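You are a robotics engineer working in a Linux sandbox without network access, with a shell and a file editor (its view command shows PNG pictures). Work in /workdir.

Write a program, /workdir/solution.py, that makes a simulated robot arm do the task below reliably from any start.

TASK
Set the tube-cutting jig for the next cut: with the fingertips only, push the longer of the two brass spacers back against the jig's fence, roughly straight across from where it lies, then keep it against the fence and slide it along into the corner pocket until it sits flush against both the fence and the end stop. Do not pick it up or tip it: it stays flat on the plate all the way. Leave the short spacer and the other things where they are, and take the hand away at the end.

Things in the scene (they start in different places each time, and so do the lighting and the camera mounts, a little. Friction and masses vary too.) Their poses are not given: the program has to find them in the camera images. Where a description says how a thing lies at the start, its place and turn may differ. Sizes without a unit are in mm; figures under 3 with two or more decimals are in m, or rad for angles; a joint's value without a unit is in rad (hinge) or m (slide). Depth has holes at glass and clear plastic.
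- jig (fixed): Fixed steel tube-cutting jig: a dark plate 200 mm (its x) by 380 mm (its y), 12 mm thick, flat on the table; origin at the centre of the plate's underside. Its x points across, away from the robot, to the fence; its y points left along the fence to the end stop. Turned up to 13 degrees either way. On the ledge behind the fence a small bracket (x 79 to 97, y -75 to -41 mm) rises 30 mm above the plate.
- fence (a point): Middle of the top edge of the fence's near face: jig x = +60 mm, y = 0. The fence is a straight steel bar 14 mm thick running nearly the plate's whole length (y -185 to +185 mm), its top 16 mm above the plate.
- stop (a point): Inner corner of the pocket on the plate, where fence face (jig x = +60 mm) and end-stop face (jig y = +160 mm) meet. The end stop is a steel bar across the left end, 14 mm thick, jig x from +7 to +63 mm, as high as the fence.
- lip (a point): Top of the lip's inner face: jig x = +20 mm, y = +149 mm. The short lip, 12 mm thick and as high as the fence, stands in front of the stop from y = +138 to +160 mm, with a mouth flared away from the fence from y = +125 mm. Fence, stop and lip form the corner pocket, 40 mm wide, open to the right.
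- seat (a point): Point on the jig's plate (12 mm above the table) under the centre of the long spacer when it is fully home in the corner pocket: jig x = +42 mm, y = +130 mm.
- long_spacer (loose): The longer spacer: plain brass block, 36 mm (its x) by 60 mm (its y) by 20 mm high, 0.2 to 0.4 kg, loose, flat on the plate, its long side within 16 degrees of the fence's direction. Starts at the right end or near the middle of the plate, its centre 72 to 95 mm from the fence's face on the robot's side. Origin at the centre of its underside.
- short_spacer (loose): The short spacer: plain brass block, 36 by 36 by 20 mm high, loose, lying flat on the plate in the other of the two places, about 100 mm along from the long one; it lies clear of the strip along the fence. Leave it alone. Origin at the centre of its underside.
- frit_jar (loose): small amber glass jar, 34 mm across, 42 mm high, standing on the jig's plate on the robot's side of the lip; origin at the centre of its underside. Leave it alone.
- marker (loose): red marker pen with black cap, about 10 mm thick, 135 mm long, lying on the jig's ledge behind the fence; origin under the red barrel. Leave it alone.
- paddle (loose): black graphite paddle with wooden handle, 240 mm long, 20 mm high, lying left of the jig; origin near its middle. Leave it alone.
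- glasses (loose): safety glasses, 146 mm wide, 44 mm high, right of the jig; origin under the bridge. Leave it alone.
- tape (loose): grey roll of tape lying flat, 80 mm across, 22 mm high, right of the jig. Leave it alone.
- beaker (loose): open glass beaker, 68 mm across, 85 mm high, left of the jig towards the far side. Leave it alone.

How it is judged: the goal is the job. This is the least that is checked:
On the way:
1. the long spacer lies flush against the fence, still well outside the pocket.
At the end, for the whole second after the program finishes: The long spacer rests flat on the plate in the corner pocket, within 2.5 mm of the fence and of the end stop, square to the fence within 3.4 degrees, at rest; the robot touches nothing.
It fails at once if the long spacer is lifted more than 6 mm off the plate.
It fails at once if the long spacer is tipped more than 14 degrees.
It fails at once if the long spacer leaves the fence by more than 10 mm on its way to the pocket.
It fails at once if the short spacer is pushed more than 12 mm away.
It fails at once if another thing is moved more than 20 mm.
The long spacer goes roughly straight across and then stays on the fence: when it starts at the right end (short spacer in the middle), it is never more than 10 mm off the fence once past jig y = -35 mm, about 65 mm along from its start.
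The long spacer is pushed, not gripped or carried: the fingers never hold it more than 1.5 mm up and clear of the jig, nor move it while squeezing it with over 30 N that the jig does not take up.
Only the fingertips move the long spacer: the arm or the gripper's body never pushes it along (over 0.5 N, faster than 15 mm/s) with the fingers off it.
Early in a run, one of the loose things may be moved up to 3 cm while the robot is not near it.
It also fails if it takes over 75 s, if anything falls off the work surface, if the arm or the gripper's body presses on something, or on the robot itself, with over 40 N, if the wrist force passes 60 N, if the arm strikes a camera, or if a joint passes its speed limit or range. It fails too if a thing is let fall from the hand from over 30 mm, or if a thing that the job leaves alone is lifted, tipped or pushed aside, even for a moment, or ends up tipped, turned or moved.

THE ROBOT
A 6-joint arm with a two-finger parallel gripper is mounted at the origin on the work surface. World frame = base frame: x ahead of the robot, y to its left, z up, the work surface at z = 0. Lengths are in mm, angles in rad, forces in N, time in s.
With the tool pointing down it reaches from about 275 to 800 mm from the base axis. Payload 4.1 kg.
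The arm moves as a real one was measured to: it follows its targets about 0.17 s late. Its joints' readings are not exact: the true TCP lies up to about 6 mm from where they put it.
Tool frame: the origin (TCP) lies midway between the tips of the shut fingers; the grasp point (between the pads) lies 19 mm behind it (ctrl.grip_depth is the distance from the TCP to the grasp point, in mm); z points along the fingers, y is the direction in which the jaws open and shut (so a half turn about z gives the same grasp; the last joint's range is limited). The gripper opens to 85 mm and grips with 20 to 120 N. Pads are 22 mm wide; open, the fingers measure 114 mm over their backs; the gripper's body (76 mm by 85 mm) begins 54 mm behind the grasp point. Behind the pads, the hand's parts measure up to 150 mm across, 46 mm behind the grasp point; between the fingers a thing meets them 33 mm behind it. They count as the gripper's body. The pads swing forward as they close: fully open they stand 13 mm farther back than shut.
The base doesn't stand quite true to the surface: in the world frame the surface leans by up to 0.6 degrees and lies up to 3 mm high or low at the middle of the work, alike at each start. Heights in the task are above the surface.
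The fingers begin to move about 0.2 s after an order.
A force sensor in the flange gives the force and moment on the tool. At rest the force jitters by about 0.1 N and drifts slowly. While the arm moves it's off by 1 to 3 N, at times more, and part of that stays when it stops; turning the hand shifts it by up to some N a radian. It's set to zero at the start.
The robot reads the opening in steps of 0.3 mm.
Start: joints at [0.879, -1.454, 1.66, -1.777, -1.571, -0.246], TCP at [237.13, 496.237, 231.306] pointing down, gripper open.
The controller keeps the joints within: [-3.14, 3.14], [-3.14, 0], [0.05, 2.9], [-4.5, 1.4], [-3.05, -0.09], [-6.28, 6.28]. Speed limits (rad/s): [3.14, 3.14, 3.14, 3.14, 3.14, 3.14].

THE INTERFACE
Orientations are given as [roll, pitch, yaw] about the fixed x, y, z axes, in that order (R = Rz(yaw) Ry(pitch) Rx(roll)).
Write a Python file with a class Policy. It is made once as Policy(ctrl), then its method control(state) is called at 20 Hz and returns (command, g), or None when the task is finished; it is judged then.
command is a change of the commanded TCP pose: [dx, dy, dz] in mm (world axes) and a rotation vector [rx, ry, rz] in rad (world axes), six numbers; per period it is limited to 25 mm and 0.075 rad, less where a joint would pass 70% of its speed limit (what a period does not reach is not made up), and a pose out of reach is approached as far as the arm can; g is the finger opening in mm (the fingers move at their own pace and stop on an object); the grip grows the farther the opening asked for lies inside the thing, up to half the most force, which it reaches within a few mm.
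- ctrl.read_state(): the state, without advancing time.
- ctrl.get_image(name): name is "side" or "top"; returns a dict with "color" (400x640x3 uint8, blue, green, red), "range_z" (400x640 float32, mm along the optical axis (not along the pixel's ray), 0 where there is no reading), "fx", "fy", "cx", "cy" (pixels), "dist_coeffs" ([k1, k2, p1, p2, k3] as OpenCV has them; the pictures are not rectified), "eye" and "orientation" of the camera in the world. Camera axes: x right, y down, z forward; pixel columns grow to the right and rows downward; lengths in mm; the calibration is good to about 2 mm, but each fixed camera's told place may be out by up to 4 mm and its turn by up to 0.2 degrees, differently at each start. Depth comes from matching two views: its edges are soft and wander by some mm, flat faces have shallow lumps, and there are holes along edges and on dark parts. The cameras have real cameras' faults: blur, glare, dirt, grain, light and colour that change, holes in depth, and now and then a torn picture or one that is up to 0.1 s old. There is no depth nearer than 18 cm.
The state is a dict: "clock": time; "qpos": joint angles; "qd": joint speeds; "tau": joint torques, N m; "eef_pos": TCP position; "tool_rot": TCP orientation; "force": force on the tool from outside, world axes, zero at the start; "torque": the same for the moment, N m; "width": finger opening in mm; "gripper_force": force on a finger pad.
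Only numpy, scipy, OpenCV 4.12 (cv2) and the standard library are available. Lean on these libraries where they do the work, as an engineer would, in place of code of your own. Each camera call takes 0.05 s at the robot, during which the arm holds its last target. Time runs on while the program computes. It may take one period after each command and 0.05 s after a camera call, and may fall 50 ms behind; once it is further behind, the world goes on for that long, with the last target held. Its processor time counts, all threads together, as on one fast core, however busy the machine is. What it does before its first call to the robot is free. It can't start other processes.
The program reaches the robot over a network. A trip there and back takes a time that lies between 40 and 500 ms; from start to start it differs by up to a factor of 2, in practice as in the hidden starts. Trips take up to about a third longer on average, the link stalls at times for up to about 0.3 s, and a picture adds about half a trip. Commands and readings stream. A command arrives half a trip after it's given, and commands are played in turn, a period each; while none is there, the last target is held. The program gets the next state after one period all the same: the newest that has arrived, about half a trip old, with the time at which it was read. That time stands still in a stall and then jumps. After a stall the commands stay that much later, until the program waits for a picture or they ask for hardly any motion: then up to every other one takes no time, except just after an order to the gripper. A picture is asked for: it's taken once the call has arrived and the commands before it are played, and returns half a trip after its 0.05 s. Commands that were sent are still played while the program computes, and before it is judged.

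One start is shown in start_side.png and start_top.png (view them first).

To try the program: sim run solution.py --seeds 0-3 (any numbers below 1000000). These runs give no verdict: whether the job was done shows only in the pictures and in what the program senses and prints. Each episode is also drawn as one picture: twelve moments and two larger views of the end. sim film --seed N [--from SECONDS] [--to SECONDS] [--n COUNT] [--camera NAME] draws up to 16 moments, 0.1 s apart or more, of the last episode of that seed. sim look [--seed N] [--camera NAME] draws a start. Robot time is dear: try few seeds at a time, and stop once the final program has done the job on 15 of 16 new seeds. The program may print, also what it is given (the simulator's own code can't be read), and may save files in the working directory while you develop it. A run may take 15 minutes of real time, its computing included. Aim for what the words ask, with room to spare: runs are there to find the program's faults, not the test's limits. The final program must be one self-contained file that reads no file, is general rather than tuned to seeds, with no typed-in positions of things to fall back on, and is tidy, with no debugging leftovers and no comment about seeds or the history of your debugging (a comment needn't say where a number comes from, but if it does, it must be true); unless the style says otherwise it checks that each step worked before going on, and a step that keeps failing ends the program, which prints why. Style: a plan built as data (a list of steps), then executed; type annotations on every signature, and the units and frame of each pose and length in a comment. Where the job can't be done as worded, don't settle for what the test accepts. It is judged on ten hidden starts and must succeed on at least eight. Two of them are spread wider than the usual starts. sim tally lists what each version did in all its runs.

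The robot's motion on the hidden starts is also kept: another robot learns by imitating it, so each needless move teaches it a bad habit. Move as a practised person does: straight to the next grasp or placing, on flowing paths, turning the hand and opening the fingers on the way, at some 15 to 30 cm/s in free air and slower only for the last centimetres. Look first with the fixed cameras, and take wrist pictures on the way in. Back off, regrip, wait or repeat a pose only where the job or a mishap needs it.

View /workdir/start_side.png

View /workdir/start_top.png

```bash
cd /workdir; ls -la; sim --help; sim run --help; sim look --help; sim film --help; nproc; python3 -V
```

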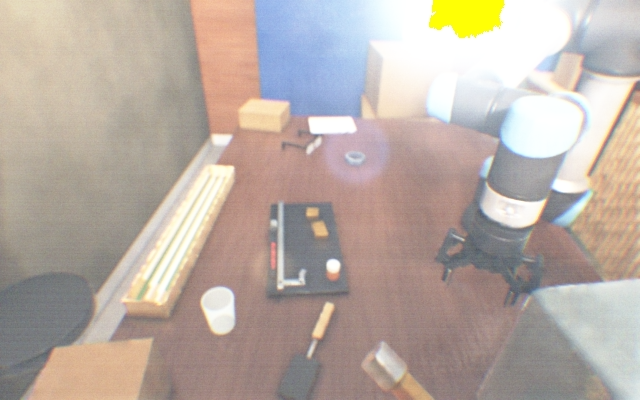

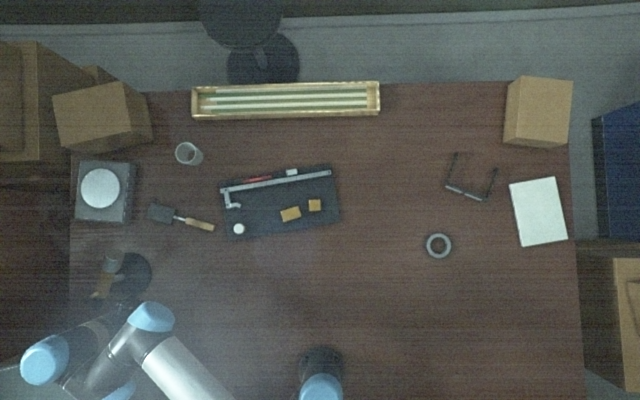

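```text
total 700
drwxr-xr-x  3 agent agent   4096 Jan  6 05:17 .
drwxr-xr-x 23 root  root    4096 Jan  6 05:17 ..
drwxr-xr-x  2 agent agent   4096 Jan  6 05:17 pics
-rw-r--r--  1 agent agent 350607 Jan  1  1970 start_side.png
-rw-r--r--  1 agent agent 350231 Jan  1  1970 start_top.png
usage: sim [-h] {run,look,film,tally} ...

positional arguments:
  {run,look,film,tally}

options:
  -h, --help            show this help message and exit
usage: sim run [-h] [--seeds SEEDS] [--film] program

positional arguments:
  program

options:
  -h, --help     show this help message and exit
  --seeds SEEDS
  --film
usage: sim look [-h] [--seed SEED] [--camera CAMERA]

options:
  -h, --help       show this help message and exit
  --seed SEED
  --camera CAMERA
usage: sim film [-h] [--seed SEED] [--from START] [--to STOP] [--n N]
                [--camera CAMERA]

options:
  -h, --help       show this help message and exit
  --seed SEED
  --from START
  --to STOP
  --n N
  --camera CAMERA
4
Python 3.13.15
```

```bash
cd /workdir; mkdir -p data; cat > grab.py <<'E'
import pickle, time, os, numpy as np
class Policy:
    def __init__(s, ctrl):
        s.c=ctrl
    def control(s, st):
        out={'st':st,'top':[],'side':[]}
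        for i in range(3):
            for n in ('top','side'):
                out[n].append(s.c.get_image(n)); print(n, s.c.read_state()['clock'])
        k=len(os.listdir('/workdir/data'))
        pickle.dump(out,open(f'/workdir/data/g{k}_{os.getpid()}.pkl','wb'))
        print(st, s.c.grip_depth)
        for n in ('top','side'): print({k:v for k,v in out[n][0].items() if k not in('color','range_z')})
        return None
E
sim run grab.py --seeds 0-5; ls data pics
```

```text
seed 0: ran (3.23 s)
  peaks (forces smoothed over 0.04 s; joint_speed as a share of its limit): {'wrist_N': 0.03, 'joint_speed': 0.0}
  printed:
    top 0.2333
    side 0.575
    top 0.9
    side 1.2083
    top 1.525
    side 1.8417
    {'clock': 0.0, 'qpos': array([ 0.878904, -1.4535  ,  1.660008, -1.777296, -1.5708  , -0.246108]), 'qd': array([ 0.0001974 , -0.00052555, -0.00081918,  0.00016896, -0.0013193 ,
            0.00027842]), 'tau': array([-1.38346840e-01, -2.77097485e+01, -2.26872792e+01, -2.54306879e+00,
           -3.50015803e-03,  8.77730502e-03]), 'eef_pos': array([237.12574422, 496.23442729, 231.30185795]), 'tool_rot': array([3.14159112e+00, 8.97079868e-06, 1.12501200e+00]), 'force': array([0., 0., 0.]), 'torque': array([-7.12216829e-05, -1.00211183e-03,  6.06187869e-04]), 'gripper_force': 0.0, 'width': 85.488} 18.700000000000003
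    {'fx': 365.2888888888889, 'fy': 365.2888888888889, 'cx': 319.5, 'cy': 199.5, 'dist_coeffs': array([-0.05,  0.06,  0.  ,  0.  ,  0.  ]), 'eye': array([ 472.45624959,  -24.87158596, 1185.09951011]), 'orientation': array([-3.0718598 , -0.00959211, -1.57669181])}
    {'fx': 361.7583333333334, 'fy': 361.30833333333334, 'cx': 316.23333333333335, 'cy': 201.14999999999998, 'dist_coeffs': array([-0.05518,  0.06231, -0.00017,  0.00153, -0.02112]), 'eye': array([472.26438116, 925.42347742, 665.5873602 ]), 'orientation': array([-2.14152497, -0.02249575, -3.04195245])}
seed 1: ran (2.83 s)
  peaks (forces smoothed over 0.04 s; joint_speed as a share of its limit): {'wrist_N': 0.03, 'joint_speed': 0.0}
  printed:
    top 0.1833
    side 0.425
    top 0.6833
    side 0.9333
    top 1.1917
    side 1.4583
    {'clock': 0.0, 'qpos': array([ 0.878904, -1.4535  ,  1.659996, -1.777296, -1.5708  , -0.246096]), 'qd': array([-0.00032535, -0.00015704, -0.00070768,  0.00045212,  0.00013538,
            0.00093802]), 'tau': array([-1.33623245e-01, -2.77383120e+01, -2.26764983e+01, -2.53983393e+00,
            2.05702285e-02,  2.03488198e-02]), 'eef_pos': array([237.1284527 , 496.23769634, 231.307662  ]), 'tool_rot': array([ 3.14158820e+00, -2.66767054e-06,  1.12500000e+00]), 'force': array([0., 0., 0.]), 'torque': array([0.01161505, 0.00774292, 0.00437668]), 'gripper_force': 0.0, 'width': 85.488} 18.700000000000003
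    {'fx': 365.2888888888889, 'fy': 365.2888888888889, 'cx': 319.5, 'cy': 199.5, 'dist_coeffs': array([-0.05,  0.06,  0.  ,  0.  ,  0.  ]), 'eye': array([ 457.56129008,  -14.88883766, 1207.76554406]), 'orientation': array([-3.06212046, -0.00627647, -1.59098468])}
    {'fx': 361.7583333333334, 'fy': 361.30833333333334, 'cx': 316.23333333333335, 'cy': 201.14999999999998, 'dist_coeffs': array([-0.05518,  0.06231, -0.00017,  0.00153, -0.02112]), 'eye': array([471.86101718, 940.0632657 , 679.66171524]), 'orientation': array([-2.1506433 ,  0.01265156, -3.06845406])}
seed 2: ran (3.56 s)
  peaks (forces smoothed over 0.04 s; joint_speed as a share of its limit): {'wrist_N': 0.03, 'joint_speed': 0.0}
  printed:
    top 0.2583
    side 0.6083
    top 1.0083
    side 1.375
    top 1.775
    side 2.1583
    {'clock': 0.0, 'qpos': array([ 0.878904, -1.4535  ,  1.659996, -1.777296, -1.5708  , -0.246096]), 'qd': array([-0.00041962, -0.00062902,  0.00041858,  0.00075633, -0.00023092,
           -0.00027744]), 'tau': array([-1.38268588e-01, -2.77575127e+01, -2.26881304e+01, -2.54350303e+00,
           -1.52365639e-03, -1.56262836e-02]), 'eef_pos': array([237.1284527 , 496.23769634, 231.307662  ]), 'tool_rot': array([ 3.14158820e+00, -2.66767054e-06,  1.12500000e+00]), 'force': array([0., 0., 0.]), 'torque': array([-0.0001783 ,  0.00168741,  0.00127247]), 'gripper_force': 0.0, 'width': 85.488} 18.700000000000003
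    {'fx': 365.2888888888889, 'fy': 365.2888888888889, 'cx': 319.5, 'cy': 199.5, 'dist_coeffs': array([-0.05,  0.06,  0.  ,  0.  ,  0.  ]), 'eye': array([ 467.25548831,    3.04465643, 1210.65100724]), 'orientation': array([-3.06807931, -0.03355433, -1.55569289])}
    {'fx': 361.7583333333334, 'fy': 361.30833333333334, 'cx': 316.23333333333335, 'cy': 201.14999999999998, 'dist_coeffs': array([-0.05518,  0.06231, -0.00017,  0.00153, -0.02112]), 'eye': array([467.71107544, 942.91846201, 701.06996156]), 'orientation': array([-2.15649937, -0.0107446 , -3.03422125])}
seed 3: ran (3.38 s)
  peaks (forces smoothed over 0.04 s; joint_speed as a share of its limit): {'wrist_N': 0.03, 'joint_speed': 0.0}
  printed:
    top 0.25
    side 0.5917
    top 0.9083
    side 1.2417
    top 1.625
    side 1.9833
    {'clock': 0.0, 'qpos': array([ 0.878904, -1.4535  ,  1.659996, -1.777296, -1.5708  , -0.246096]), 'qd': array([-5.44118578e-04,  8.74029189e-05,  2.05830060e-05,  9.06807470e-04,
           -8.38310672e-04, -9.99113284e-05]), 'tau': array([-1.56499741e-01, -2.77897719e+01, -2.26930377e+01, -2.51906531e+00,
            8.75522976e-03, -3.05939744e-03]), 'eef_pos': array([237.1284527 , 496.23769634, 231.307662  ]), 'tool_rot': array([ 3.14158820e+00, -2.66767054e-06,  1.12500000e+00]), 'force': array([0., 0., 0.]), 'torque': array([-0.00914388,  0.00143218,  0.00697061]), 'gripper_force': 0.0, 'width': 85.488} 18.700000000000003
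    {'fx': 365.2888888888889, 'fy': 365.2888888888889, 'cx': 319.5, 'cy': 199.5, 'dist_coeffs': array([-0.05,  0.06,  0.  ,  0.  ,  0.  ]), 'eye': array([ 480.52614217,  -13.86823671, 1212.02607263]), 'orientation': array([-3.09698491e+00,  2.90215061e-03, -1.54749825e+00])}
    {'fx': 361.7583333333334, 'fy': 361.30833333333334, 'cx': 316.23333333333335, 'cy': 201.14999999999998, 'dist_coeffs': array([-0.05518,  0.06231, -0.00017,  0.00153, -0.02112]), 'eye': array([451.85386008, 947.35864817, 665.30349542]), 'orientation': array([-2.11577629, -0.0149353 , -3.04518908])}
seed 4: ran (2.96 s)
  peaks (forces smoothed over 0.04 s; joint_speed as a share of its limit): {'wrist_N': 0.03, 'joint_speed': 0.0}
  printed:
    top 0.1917
    side 0.475
    top 0.75
    side 1.0333
    top 1.3167
    side 1.5833
    {'clock': 0.0, 'qpos': array([ 0.878904, -1.4535  ,  1.659996, -1.777296, -1.5708  , -0.246096]), 'qd': array([-0.00026324, -0.00011129, -0.00027717,  0.00014615, -0.00103788,
            0.00045824]), 'tau': array([-1.42067361e-01, -2.77744135e+01, -2.26931353e+01, -2.53486495e+00,
           -2.10039397e-02, -1.18554996e-02]), 'eef_pos': array([237.1284527 , 496.23769634, 231.307662  ]), 'tool_rot': array([ 3.14158820e+00, -2.66767054e-06,  1.12500000e+00]), 'force': array([0., 0., 0.]), 'torque': array([ 0.00162205, -0.00303378,  0.0141966 ]), 'gripper_force': 0.0, 'width': 85.488} 18.700000000000003
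    {'fx': 365.2888888888889, 'fy': 365.2888888888889, 'cx': 319.5, 'cy': 199.5, 'dist_coeffs': array([-0.05,  0.06,  0.  ,  0.  ,  0.  ]), 'eye': array([ 458.2333627 ,  -27.66996451, 1212.1178273 ]), 'orientation': array([-3.05855122,  0.00745261, -1.557499  ])}
    {'fx': 361.7583333333334, 'fy': 361.30833333333334, 'cx': 316.23333333333335, 'cy': 201.14999999999998, 'dist_coeffs': array([-0.05518,  0.06231, -0.00017,  0.00153, -0.02112]), 'eye': array([487.67484951, 913.71470868, 694.24545725]), 'orientation': array([-2.15945699, -0.01119703, -3.08917065])}
seed 5: ran (2.81 s)
  peaks (forces smoothed over 0.04 s; joint_speed as a share of its limit): {'wrist_N': 0.03, 'joint_speed': 0.0}
  printed:
    top 0.1833
    side 0.4333
    top 0.6667
    side 0.9167
    top 1.175
    side 1.4417
    {'clock': 0.0, 'qpos': array([ 0.878904, -1.4535  ,  1.659996, -1.777308, -1.5708  , -0.246108]), 'qd': array([ 2.47981426e-05,  5.07513280e-04, -4.30693546e-04, -1.91135317e-04,
           -4.55987402e-04,  2.66534247e-04]), 'tau': array([-1.39912767e-01, -2.78143361e+01, -2.27149528e+01, -2.52482525e+00,
           -2.68502269e-02,  1.02053955e-02]), 'eef_pos': array([237.13054583, 496.24022268, 231.30886203]), 'tool_rot': array([ 3.14158527e+00, -1.43060328e-05,  1.12501200e+00]), 'force': array([0., 0., 0.]), 'torque': array([-0.01366268, -0.00480531, -0.00116562]), 'gripper_force': 0.0, 'width': 85.488} 18.700000000000003
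    {'fx': 365.2888888888889, 'fy': 365.2888888888889, 'cx': 319.5, 'cy': 199.5, 'dist_coeffs': array([-0.05,  0.06,  0.  ,  0.  ,  0.  ]), 'eye': array([ 466.42315816,   -2.4565938 , 1198.96895629]), 'orientation': array([-3.07697669, -0.02491649, -1.58552956])}
    {'fx': 361.7583333333334, 'fy': 361.30833333333334, 'cx': 316.23333333333335, 'cy': 201.14999999999998, 'dist_coeffs': array([-0.05518,  0.06231, -0.00017,  0.00153, -0.02112]), 'eye': array([456.01313536, 936.98036107, 684.11588204]), 'orientation': array([-2.13436789,  0.01615209, -3.06002688])}
6 run
data:
g0_865.pkl
g1_864.pkl
g2_867.pkl
g3_866.pkl
g4_2109.pkl
g5_2106.pkl

pics:
```

```bash
cd /workdir; cat > viz.py <<'E'
import pickle,glob,cv2,numpy as np
from scipy.spatial.transform import Rotation as Ro
def proj(im,P):
    R=Ro.from_euler('xyz',im['orientation']).as_matrix()
    K=np.array([[im['fx'],0,im['cx']],[0,im['fy'],im['cy']],[0,0,1]])
    c=(P.reshape(-1,3)-im['eye'])@R
    return cv2.projectPoints(c,np.zeros(3),np.zeros(3),K,im['dist_coeffs'])[0].reshape(P.shape[:-1]+(2,)).astype(np.float32)
def cloud(im):
    R=Ro.from_euler('xyz',im['orientation']).as_matrix()
    K=np.array([[im['fx'],0,im['cx']],[0,im['fy'],im['cy']],[0,0,1]])
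    u,v=np.meshgrid(np.arange(640.),np.arange(400.))
    n=cv2.undistortPoints(np.stack([u,v],-1).reshape(-1,1,2),K,im['dist_coeffs']).reshape(400,640,2)
    z=im['range_z'];P=np.dstack([n*z[...,None],z])@R.T+im['eye'];P[z==0]=np.nan
    return P
if __name__=='__main__':
  rows=[]
  for f in sorted(glob.glob('data/g*.pkl')):
    d=pickle.load(open(f,'rb'))
    X,Y=np.meshgrid(np.arange(760,380,-1.),np.arange(400,-120,-1.),indexing='ij')
    row=[]
    for n in('top','side'):
        im=d[n][0];m=proj(im,np.dstack([X,Y,X*0+30]))
        row.append(cv2.remap(im['color'],m,None,cv2.INTER_CUBIC))
        h=cv2.remap(cloud(im)[...,2].astype(np.float32),m,None,cv2.INTER_NEAREST)
        c=cv2.applyColorMap(np.clip(np.nan_to_num(h+10)*4.5,0,255).astype(np.uint8),cv2.COLORMAP_TURBO);c[np.isnan(h)]=0
        row.append(c)
    rows.append(np.hstack(row))
  cv2.imwrite('a.png',np.vstack(rows[:3]));cv2.imwrite('b.png',np.vstack(rows[3:6]))
E
python3 viz.py
```

View /workdir/a.png

View /workdir/b.png

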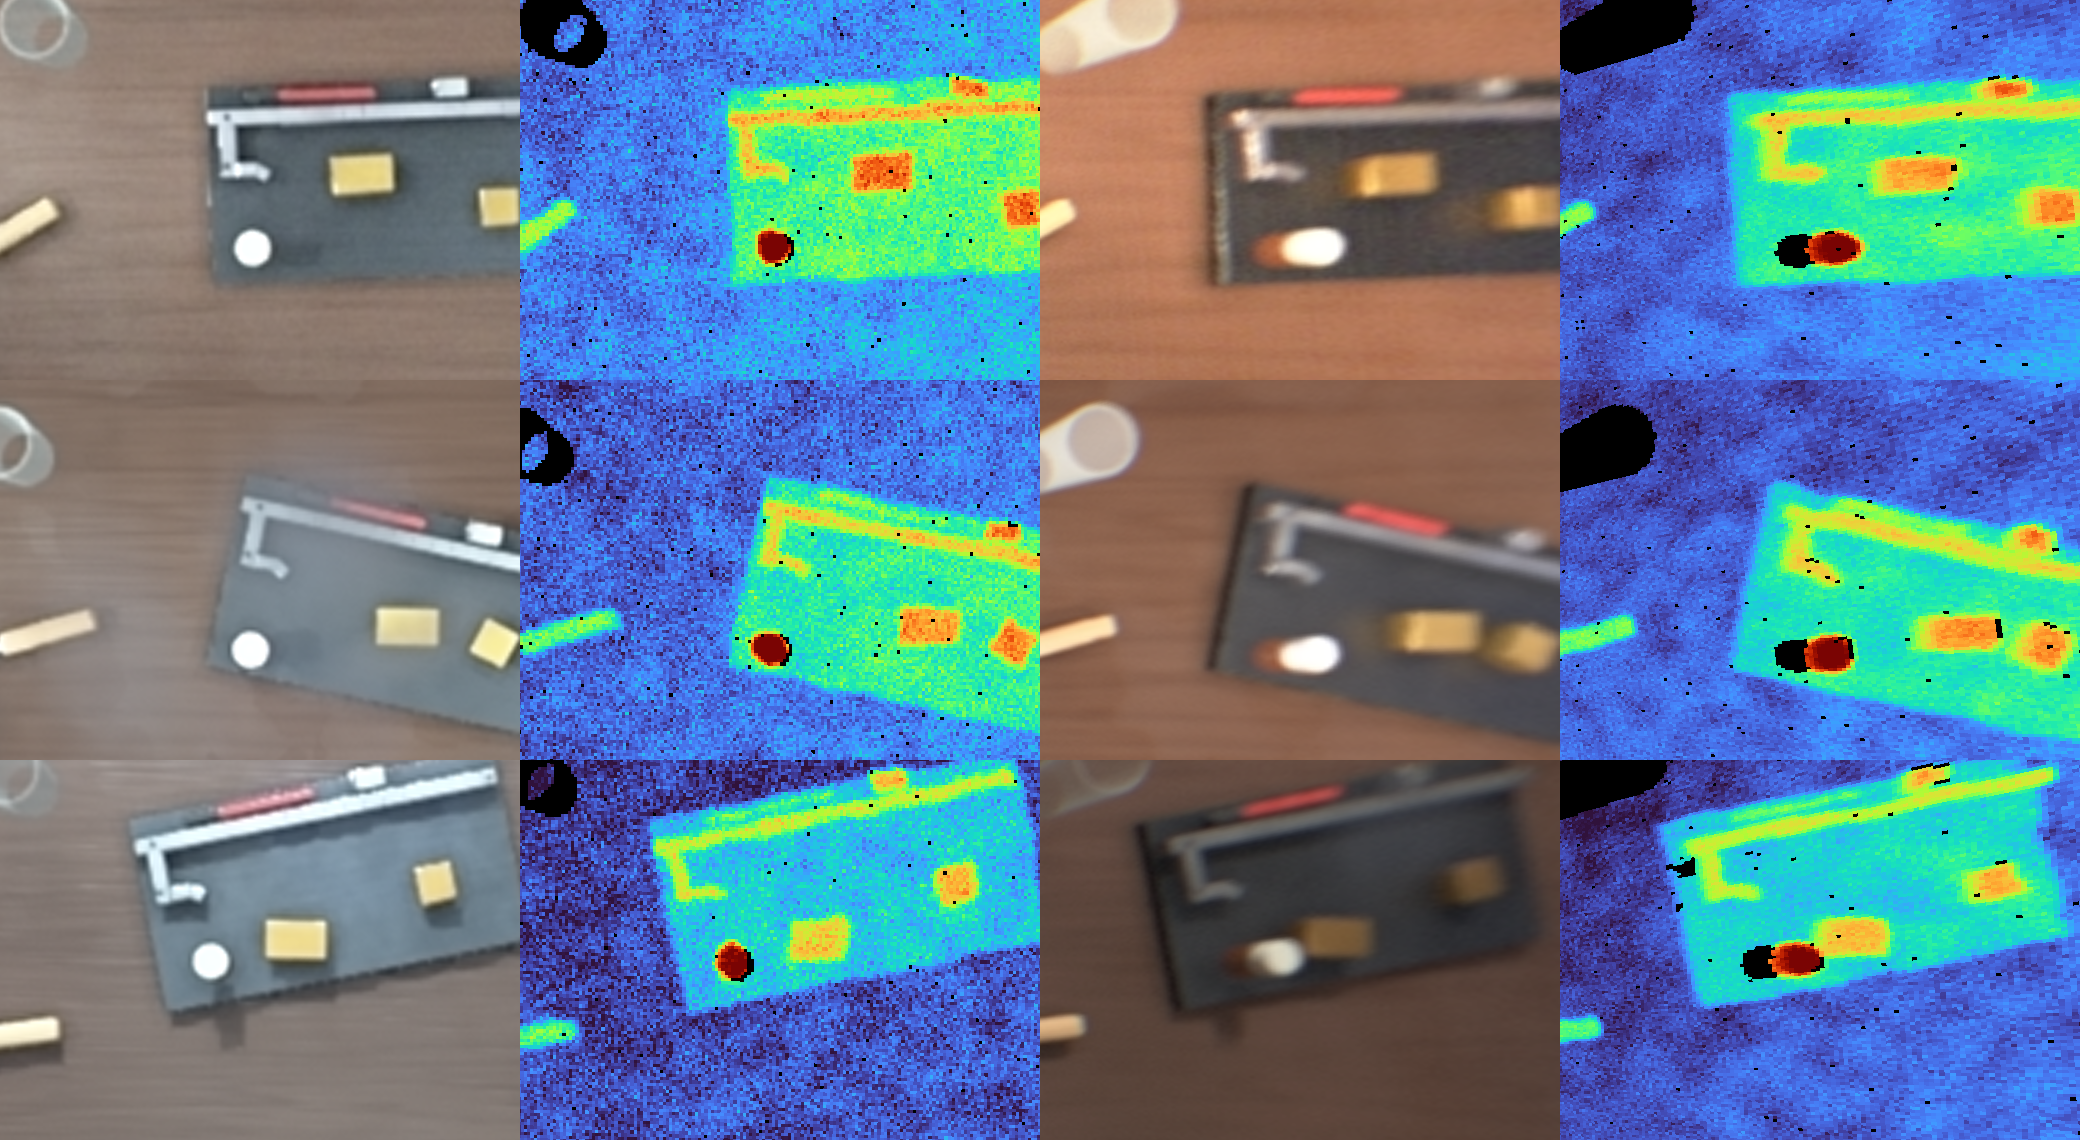

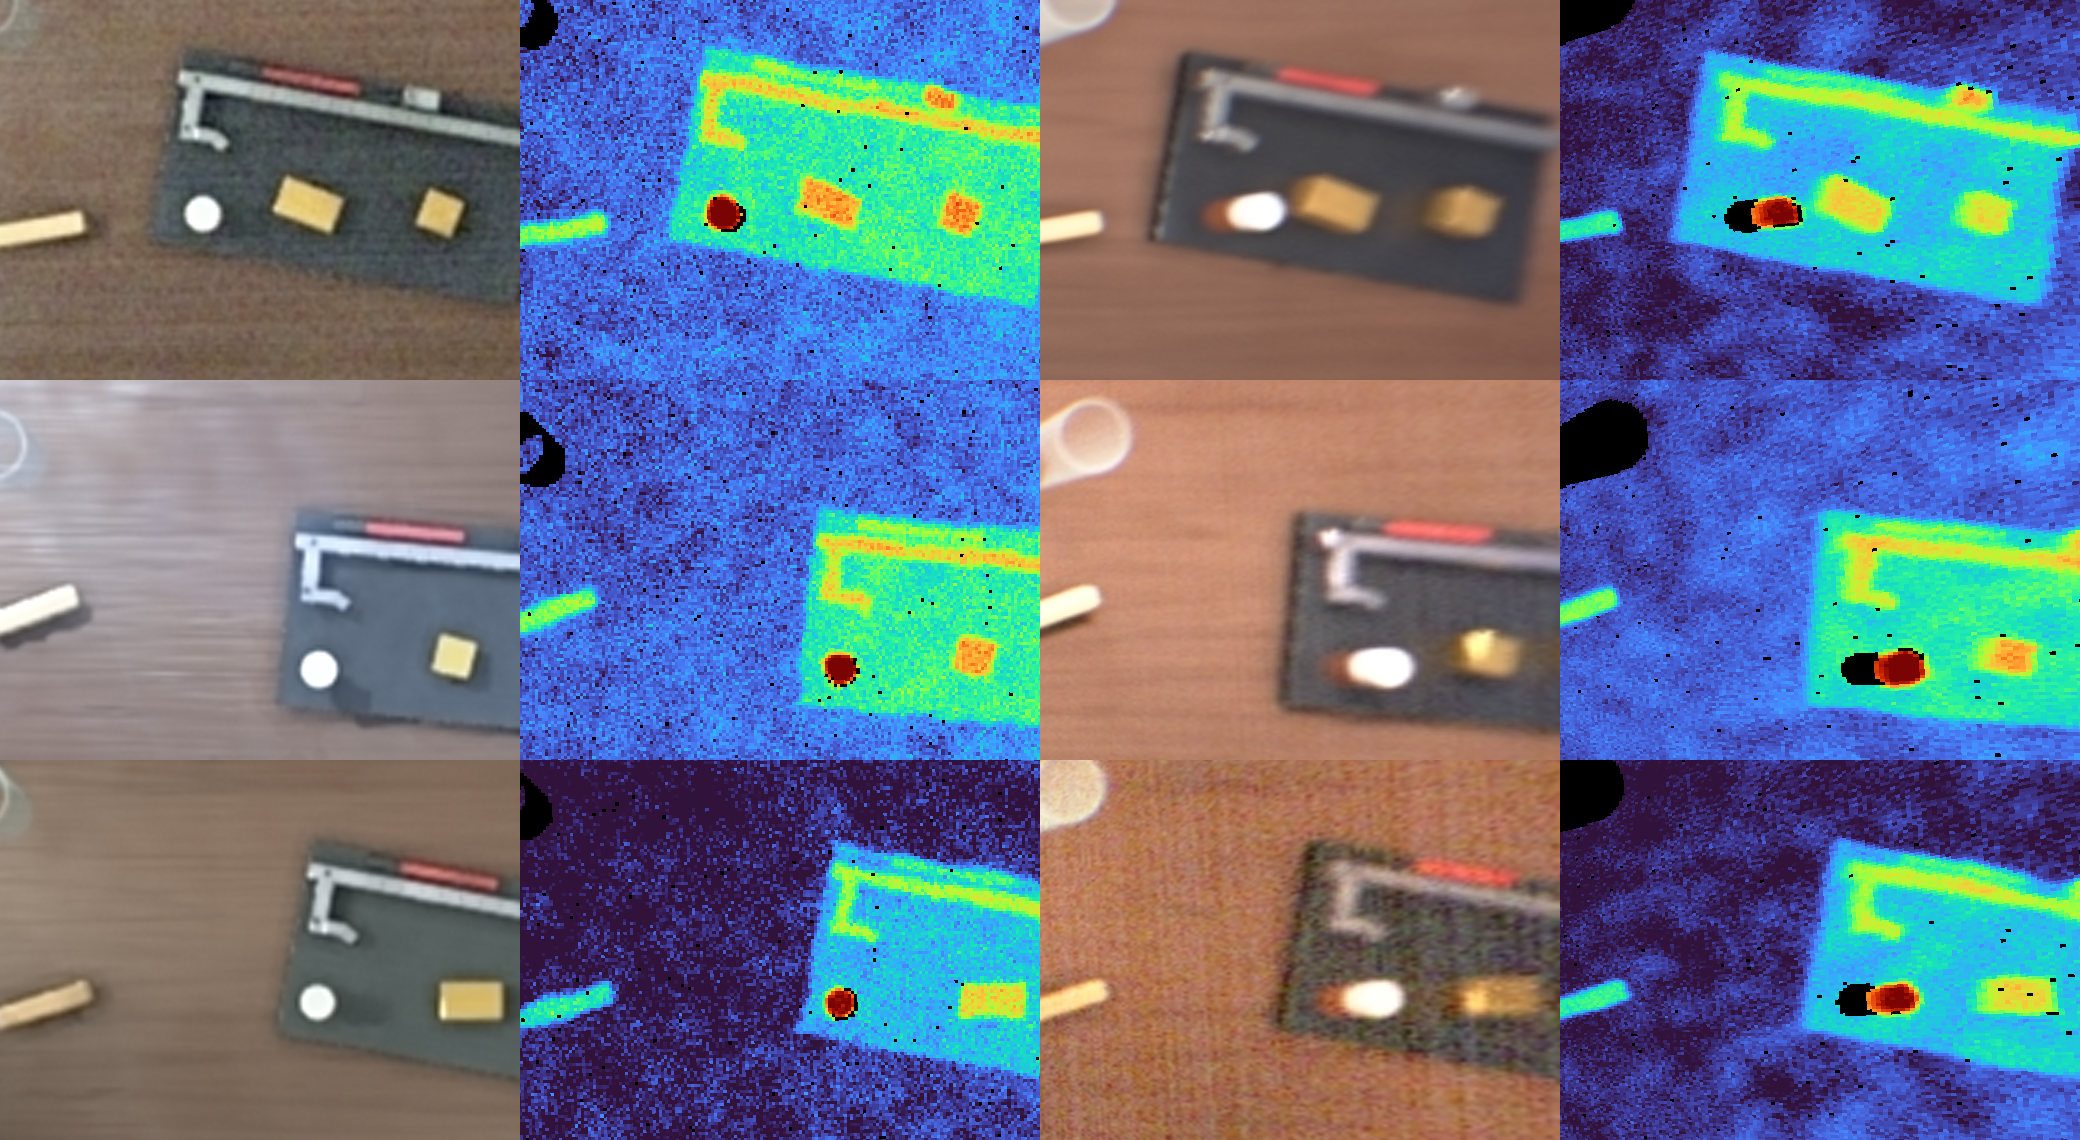

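```bash
cd /workdir; cat > percep.py <<'E'
from __future__ import annotations

from dataclasses import dataclass
from typing import Any, Callable, Generator

import cv2
import numpy as np
from scipy import ndimage, optimize, special
from scipy.spatial.transform import Rotation

cv2.setNumThreads(1)

Array = np.ndarray

# The jig and the spacers: mm, jig frame, heights above the table.
PLATE_HALF = (100.0, 190.0)
PLATE_TOP = 12.0
FENCE_X = 60.0
STOP_Y = 160.0
JIG_BOXES = (  # x from, x to, y from, y to, height of the top
    (-100.0, 100.0, -190.0, 190.0, PLATE_TOP),
    (60.0, 74.0, -185.0, 185.0, 28.0),  # fence
    (7.0, 63.0, 160.0, 174.0, 28.0),  # end stop
    (8.0, 20.0, 138.0, 160.0, 28.0),  # lip
    (4.0, 16.0, 125.0, 138.0, 28.0),  # the lip's flared mouth
    (79.0, 97.0, -75.0, -41.0, 42.0),  # bracket
)
LONG_HALF = (18.0, 30.0)
SPACER_HEIGHT = 20.0
LONG_AREA = 4 * LONG_HALF[0] * LONG_HALF[1]  # mm^2
SHORT_AREA = 36.0 * 36.0  # mm^2


class StepFailed(Exception):
    """A step did not have the effect it was meant to have."""


@dataclass(frozen=True)
class Pose2:
    """A planar frame in its parent frame: x, y in mm, yaw in rad."""

    x: float
    y: float
    yaw: float

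    def matrix(self) -> Array:
        c, s = np.cos(self.yaw), np.sin(self.yaw)
        return np.array([[c, -s], [s, c]])

    def to_parent(self, xy: Array) -> Array:
        """Points (..., 2), mm, from this frame to the parent frame."""
        return np.asarray(xy) @ self.matrix().T + (self.x, self.y)

    def from_parent(self, xy: Array) -> Array:
        """Points (..., 2), mm, from the parent frame to this frame."""
        return (np.asarray(xy) - (self.x, self.y)) @ self.matrix()


class View:
    """One picture of a fixed camera, with its depth as world points (mm)."""

    def __init__(self, image: dict[str, Any]) -> None:
        self.color = image["color"]
        self.eye = np.asarray(image["eye"], float)
        self.rot = Rotation.from_euler("xyz", image["orientation"]).as_matrix()
        self.lens = np.asarray(image["dist_coeffs"], float)
        self.intrinsics = np.array(
            [[image["fx"], 0, image["cx"]], [0, image["fy"], image["cy"]], [0, 0, 1]]
        )
        depth = image["range_z"]
        rows, cols = np.nonzero(depth > 0)
        pixels = np.column_stack([cols, rows]).astype(np.float32)
        rays = cv2.undistortPoints(pixels[:, None], self.intrinsics, self.lens)[:, 0]
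        z = depth[rows, cols, None]
        points = np.hstack([rays * z, z]) @ self.rot.T + self.eye
        low = (points[:, 2] > -25) & (points[:, 2] < 70)
        self.points = points[low]
        self.bgr = self.color[rows[low], cols[low]].astype(float)


class JigModel:
    """The jig's height over its own x-y plane, blurred as the depth cameras see it."""

    MARGIN = 25  # mm of bare table round the plate

    def __init__(self) -> None:
        self.half = np.array(PLATE_HALF) + self.MARGIN
        x, y = np.meshgrid(*(np.arange(0.5 - h, h) for h in self.half), indexing="ij")
        sharp = np.zeros(x.shape, np.float32)
        for x0, x1, y0, y1, top in JIG_BOXES:
            sharp[(x > x0) & (x < x1) & (y > y0) & (y < y1)] = top
        self.raster = cv2.GaussianBlur(sharp, (0, 0), 3.0)

    def height(self, xy: Array) -> Array:
        """Height above the table (mm) at points (..., 2), mm, jig frame."""
        index = np.moveaxis(xy + self.half - 0.5, -1, 0)
        return ndimage.map_coordinates(self.raster, index, order=1)


def grid_mean(xy: Array, values: Array, low: Array, high: Array, cell: float) -> Array:
    """Values at scattered points as a smooth raster (rows: x), 0 where there are none; mm."""
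    shape = np.round((high - low) / cell).astype(int)
    index = np.floor((xy - low) / cell).astype(int)
    inside = np.all((index >= 0) & (index < shape), axis=1)
    flat = np.ravel_multi_index(index[inside].T, shape)
    total, count = (
        cv2.GaussianBlur(np.bincount(flat, w, shape.prod()).reshape(shape).astype(np.float32), (0, 0), 1.0)
        for w in (values[inside], None)
    )
    return np.where(count > 0.05, total / np.maximum(count, 0.05), 0).astype(np.float32)


def search_jig(view: View, model: JigModel) -> Pose2:
    """Rough pose of the jig (world frame): its relief is matched over the arm's reach."""
    cell, low, high = 5.0, np.array([200.0, -600.0]), np.array([900.0, 600.0])  # mm, world
    relief = grid_mean(view.points[:, :2], np.minimum(view.points[:, 2], 32), low, high, cell)
    reach = np.array([40, 52])  # cells from the template's centre to its edge
    offsets = cell * np.stack(np.meshgrid(*(np.arange(-n, n + 1) for n in reach), indexing="ij"), -1)
    best_score, best = -1.0, Pose2(0, 0, 0)
    for yaw in np.radians(np.arange(-24, 25, 3)):
        local = Pose2(0, 0, yaw).from_parent(offsets)
        mask = np.all(np.abs(local) < model.half, axis=-1).astype(np.float32)
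        scores = cv2.matchTemplate(relief, model.height(local), cv2.TM_CCOEFF_NORMED, mask=mask)
        _, score, _, (col, row) = cv2.minMaxLoc(np.nan_to_num(scores, posinf=0, neginf=0))
        if score > best_score:
            best_score, best = score, Pose2(*(low + cell * (reach + (row, col) + 0.5)), yaw)
    print('score',best_score)
    if best_score < 0.5:
        raise StepFailed(f"nothing in the picture looks like the jig (match {best_score:.2f})")
    return best


def fit_jig(view: View, model: JigModel, guess: Pose2) -> tuple[Pose2, Array]:
    """The jig's pose in the world as this camera sees it, and the view's points
    as (jig x, jig y, height above the plate), mm."""
    near = np.all(np.abs(guess.from_parent(view.points[:, :2])) < model.half, axis=1)
    points = view.points[near]

    def table(p: Array, xy: Array) -> Array:
        return p[3] + xy @ p[4:]

    def misfit(p: Array) -> Array:
        xy = Pose2(*p[:3]).from_parent(points[:, :2])
        return points[:, 2] - table(p, xy) - model.height(xy)

    start = np.array([guess.x, guess.y, guess.yaw, 0, 0, 0])
    start[3] = np.median(misfit(start))
    fit = optimize.least_squares(
        misfit, start, loss="cauchy", f_scale=4.0, x_scale=[1, 1, 0.01, 1, 0.01, 0.01], ftol=1e-4, max_nfev=20
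    )
    print('   fit',fit.x.round(3),np.median(np.abs(fit.fun)),fit.nfev)
    if np.median(np.abs(fit.fun)) > 4.0:
        raise StepFailed("the depth picture does not fit the jig's shape")
    pose = Pose2(*fit.x[:3])
    xy = pose.from_parent(view.points[:, :2])
    return pose, np.column_stack([xy, view.points[:, 2] - table(fit.x, xy) - PLATE_TOP])


def soft_box(xy: Array, pose: Pose2, half: tuple[float, float], blur: float) -> Array:
    """1 inside a rectangle and 0 outside, with edges blurred by `blur`; mm."""
    return special.ndtr((half - np.abs(pose.from_parent(xy))) / blur).prod(axis=-1)


def find_long_spacer(points: Array, model: JigModel) -> Pose2:
    """The long spacer's pose (jig frame) from points (jig x, jig y, height above the plate), mm."""
    cell, low, high = 2.0, np.array([-100.0, -190.0]), np.array([FENCE_X, STOP_Y])  # mm, jig frame
    points = points[np.all((points[:, :2] > low) & (points[:, :2] < high), axis=1)]
    points = points[model.height(points[:, :2]) < PLATE_TOP + 2]
    relief = grid_mean(points[:, :2], points[:, 2], low, high, cell)
    tall = ndimage.binary_dilation(relief > SPACER_HEIGHT + 10, iterations=3)
    labels, count = ndimage.label(ndimage.binary_opening((relief > 0.6 * SPACER_HEIGHT) & ~tall, iterations=3))
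    areas = np.bincount(labels.ravel())[1:] * cell**2
    print('   areas',areas)
    if count == 0 or np.min(np.abs(areas - LONG_AREA)) > 0.25 * LONG_AREA:
        raise StepFailed("no block of the long spacer's size is in sight on the plate")
    label = 1 + np.argmin(np.abs(areas - LONG_AREA))
    centre = low + cell * (np.array(ndimage.center_of_mass(labels == label)) + 0.5)
    near = points[np.linalg.norm(points[:, :2] - centre, axis=1) < 48]

    def misfit(p: Array) -> Array:
        return near[:, 2] - SPACER_HEIGHT * soft_box(near[:, :2], Pose2(*p), LONG_HALF, 3.0)

    fit = optimize.least_squares(misfit, [*centre, 0], loss="cauchy", f_scale=5.0, x_scale=[1, 1, 0.05], ftol=1e-4)
    return Pose2(*fit.x)
E
cat > tp.py <<'E'
from percep import *
import pickle,glob,time
m=JigModel()
for f in sorted(glob.glob('data/g*.pkl')):
    d=pickle.load(open(f,'rb'));print(f)
    for n in('top','side'):
      for im in d[n][:2]:
        t=time.process_time();v=View(im);t1=time.process_time()
        if n=='top': g=search_jig(v,m)
        t2=time.process_time()
        j,p=fit_jig(v,m,g);t3=time.process_time()
        s=find_long_spacer(p,m);t4=time.process_time()
        print(n,np.round([j.x,j.y,np.degrees(j.yaw),s.x,s.y,np.degrees(s.yaw)],1),np.round([t1-t,t2-t1,t3-t2,t4-t3],2))
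E
OMP_NUM_THREADS=1 python3 tp.py
```

```text
data/g0_865.pkl
score 0.8566330075263977
   fit [ 5.83006e+02  3.83800e+00  4.00000e-02  1.83800e+00 -1.00000e-03
 -8.00000e-03] 1.9518606896893402 15
   areas [1068. 2060.]
top [583.    3.8   2.3   7.   34.3   1.1] [0.04 0.1  0.08 0.01]
score 0.8588282465934753
   fit [ 5.82613e+02  4.06700e+00  3.90000e-02  1.91400e+00 -2.00000e-03
 -9.00000e-03] 1.9351891654048128 12
   areas [1208. 1852.]
top [582.6   4.1   2.2   6.6  33.9  -1.9] [0.03 0.11 0.06 0.01]
   fit [ 5.83743e+02  4.51900e+00  4.10000e-02 -7.73000e-01 -7.00000e-03
 -8.00000e-03] 1.6844303428211933 20
   areas [ 636. 1764.]
side [583.7   4.5   2.4   5.4  34.9   1. ] [0.03 0.   0.05 0.01]
   fit [ 5.83036e+02  3.04500e+00  3.80000e-02 -6.10000e-01 -5.00000e-03
 -1.00000e-02] 1.6619679024683442 12
   areas [ 824. 1768.]
side [583.    3.    2.2   4.6  35.7   1.1] [0.03 0.   0.03 0.01]
data/g1_864.pkl
score 0.8515610098838806
   fit [ 5.33469e+02 -7.86700e+00 -2.07000e-01 -7.10000e-01 -2.00000e-03
 -9.00000e-03] 1.873971531696529 8
   areas [1864. 1088.]
top [533.5  -7.9 -11.9 -18.6  -4.5  10.9] [0.04 0.1  0.04 0.01]
score 0.8596146702766418
   fit [ 5.33345e+02 -7.72800e+00 -2.11000e-01 -7.48000e-01 -3.00000e-03
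 -8.00000e-03] 1.912219539883555 13
   areas [1776. 1080.]
top [533.3  -7.7 -12.1 -18.8  -5.4   6.9] [0.04 0.1  0.04 0.01]
   fit [ 5.28259e+02 -7.43300e+00 -2.11000e-01 -2.00300e+00 -4.00000e-03
 -7.00000e-03] 1.695489773853046 6
   areas [1820.  732.]
side [528.3  -7.4 -12.1 -20.3  -2.8  13.5] [0.03 0.   0.03 0.01]
   fit [ 5.27438e+02 -7.29700e+00 -2.14000e-01 -1.54100e+00 -4.00000e-03
 -1.30000e-02] 1.7142502955061243 10
   areas [1652.  636.]
side [527.4  -7.3 -12.2 -19.   -1.9  11.5] [0.03 0.   0.04 0.01]
data/g2_867.pkl
score 0.8248845338821411
   fit [ 6.45212e+02  7.24370e+01  2.00000e-01 -6.04800e+00 -5.00000e-03
  0.00000e+00] 2.0447687134509174 12
   areas [2080. 1456.]
top [645.2  72.4  11.4 -56.9  43.   -7.6] [0.03 0.1  0.03 0.01]
score 0.8237326741218567
   fit [ 6.45246e+02  7.26660e+01  2.00000e-01 -5.99200e+00 -8.00000e-03
  0.00000e+00] 2.0706328629606965 12
   areas [2108. 1288.]
top [645.2  72.7  11.4 -56.1  43.3 -10.5] [0.03 0.1  0.03 0.01]
   fit [ 6.47971e+02  6.42740e+01  1.94000e-01 -4.52100e+00 -7.00000e-03
 -7.00000e-03] 1.5064767361761824 9
   areas [2176.  824.]
side [648.   64.3  11.1 -55.4  44.8  -8.5] [0.03 0.   0.04 0.01]
   fit [ 6.4723e+02  6.4205e+01  1.9300e-01 -4.3930e+00 -1.3000e-02 -7.0000e-03] 1.552593043326497 8
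   areas [2016.  612.]
side [647.2  64.2  11.  -55.1  43.9  -9.6] [0.03 0.   0.03 0.01]
data/g3_866.pkl
score 0.8502321839332581
   fit [ 5.86383e+02  5.25610e+01 -1.79000e-01 -1.05900e+00  2.00000e-03
 -7.00000e-03] 1.9280939704063371 5
   areas [1752. 1116.]
top [586.4  52.6 -10.3 -34.9  33.9 -11.4] [0.04 0.11 0.03 0.01]
score 0.8533725738525391
   fit [ 5.86289e+02  5.21220e+01 -1.79000e-01 -1.04400e+00  1.00000e-03
 -7.00000e-03] 1.9150511030052728 4
   areas [1716.  980.]
top [586.3  52.1 -10.3 -35.8  35.  -10.3] [0.03 0.11 0.03 0.01]
   fit [ 5.87793e+02  5.15830e+01 -1.76000e-01 -6.04800e+00 -0.00000e+00
 -6.00000e-03] 1.7861423369200509 12
   areas [1880.  780.]
side [587.8  51.6 -10.1 -37.3  36.1 -14.1] [0.03 0.   0.03 0.01]
   fit [ 5.88072e+02  5.19410e+01 -1.75000e-01 -5.91000e+00 -0.00000e+00
 -6.00000e-03] 1.7164671272788725 4
   areas [2116.  528.]
side [588.1  51.9 -10.  -37.8  36.2 -13.4] [0.03 0.   0.02 0.01]
data/g4_2109.pkl
score 0.8612008094787598
   fit [ 5.15877e+02 -7.35680e+01 -9.70000e-02 -4.39000e-01 -3.00000e-03
 -8.00000e-03] 1.9194294659276008 5
   areas [1156. 1880.]
top [ 515.9  -73.6   -5.6  -17.8 -107.3   10.5] [0.03 0.1  0.03 0.01]
score 0.8548988699913025
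   fit [ 5.16132e+02 -7.29110e+01 -9.60000e-02 -4.01000e-01 -4.00000e-03
 -8.00000e-03] 1.9401418535486636 6
   areas [1048. 1888.]
top [ 516.1  -72.9   -5.5  -17.8 -108.4    8.5] [0.03 0.11 0.03 0.01]
   fit [ 5.17928e+02 -7.39290e+01 -9.70000e-02 -1.38200e+00  4.00000e-03
 -7.00000e-03] 1.85355595673705 11
   areas [ 824. 1188.]
Traceback (most recent call last):
  File "/workdir/tp.py", line 12, in <module>
    s=find_long_spacer(p,m);t4=time.process_time()
  File "/workdir/percep.py", line 175, in find_long_spacer
    raise StepFailed("no block of the long spacer's size is in sight on the plate")
percep.StepFailed: no block of the long spacer's size is in sight on the plate
```

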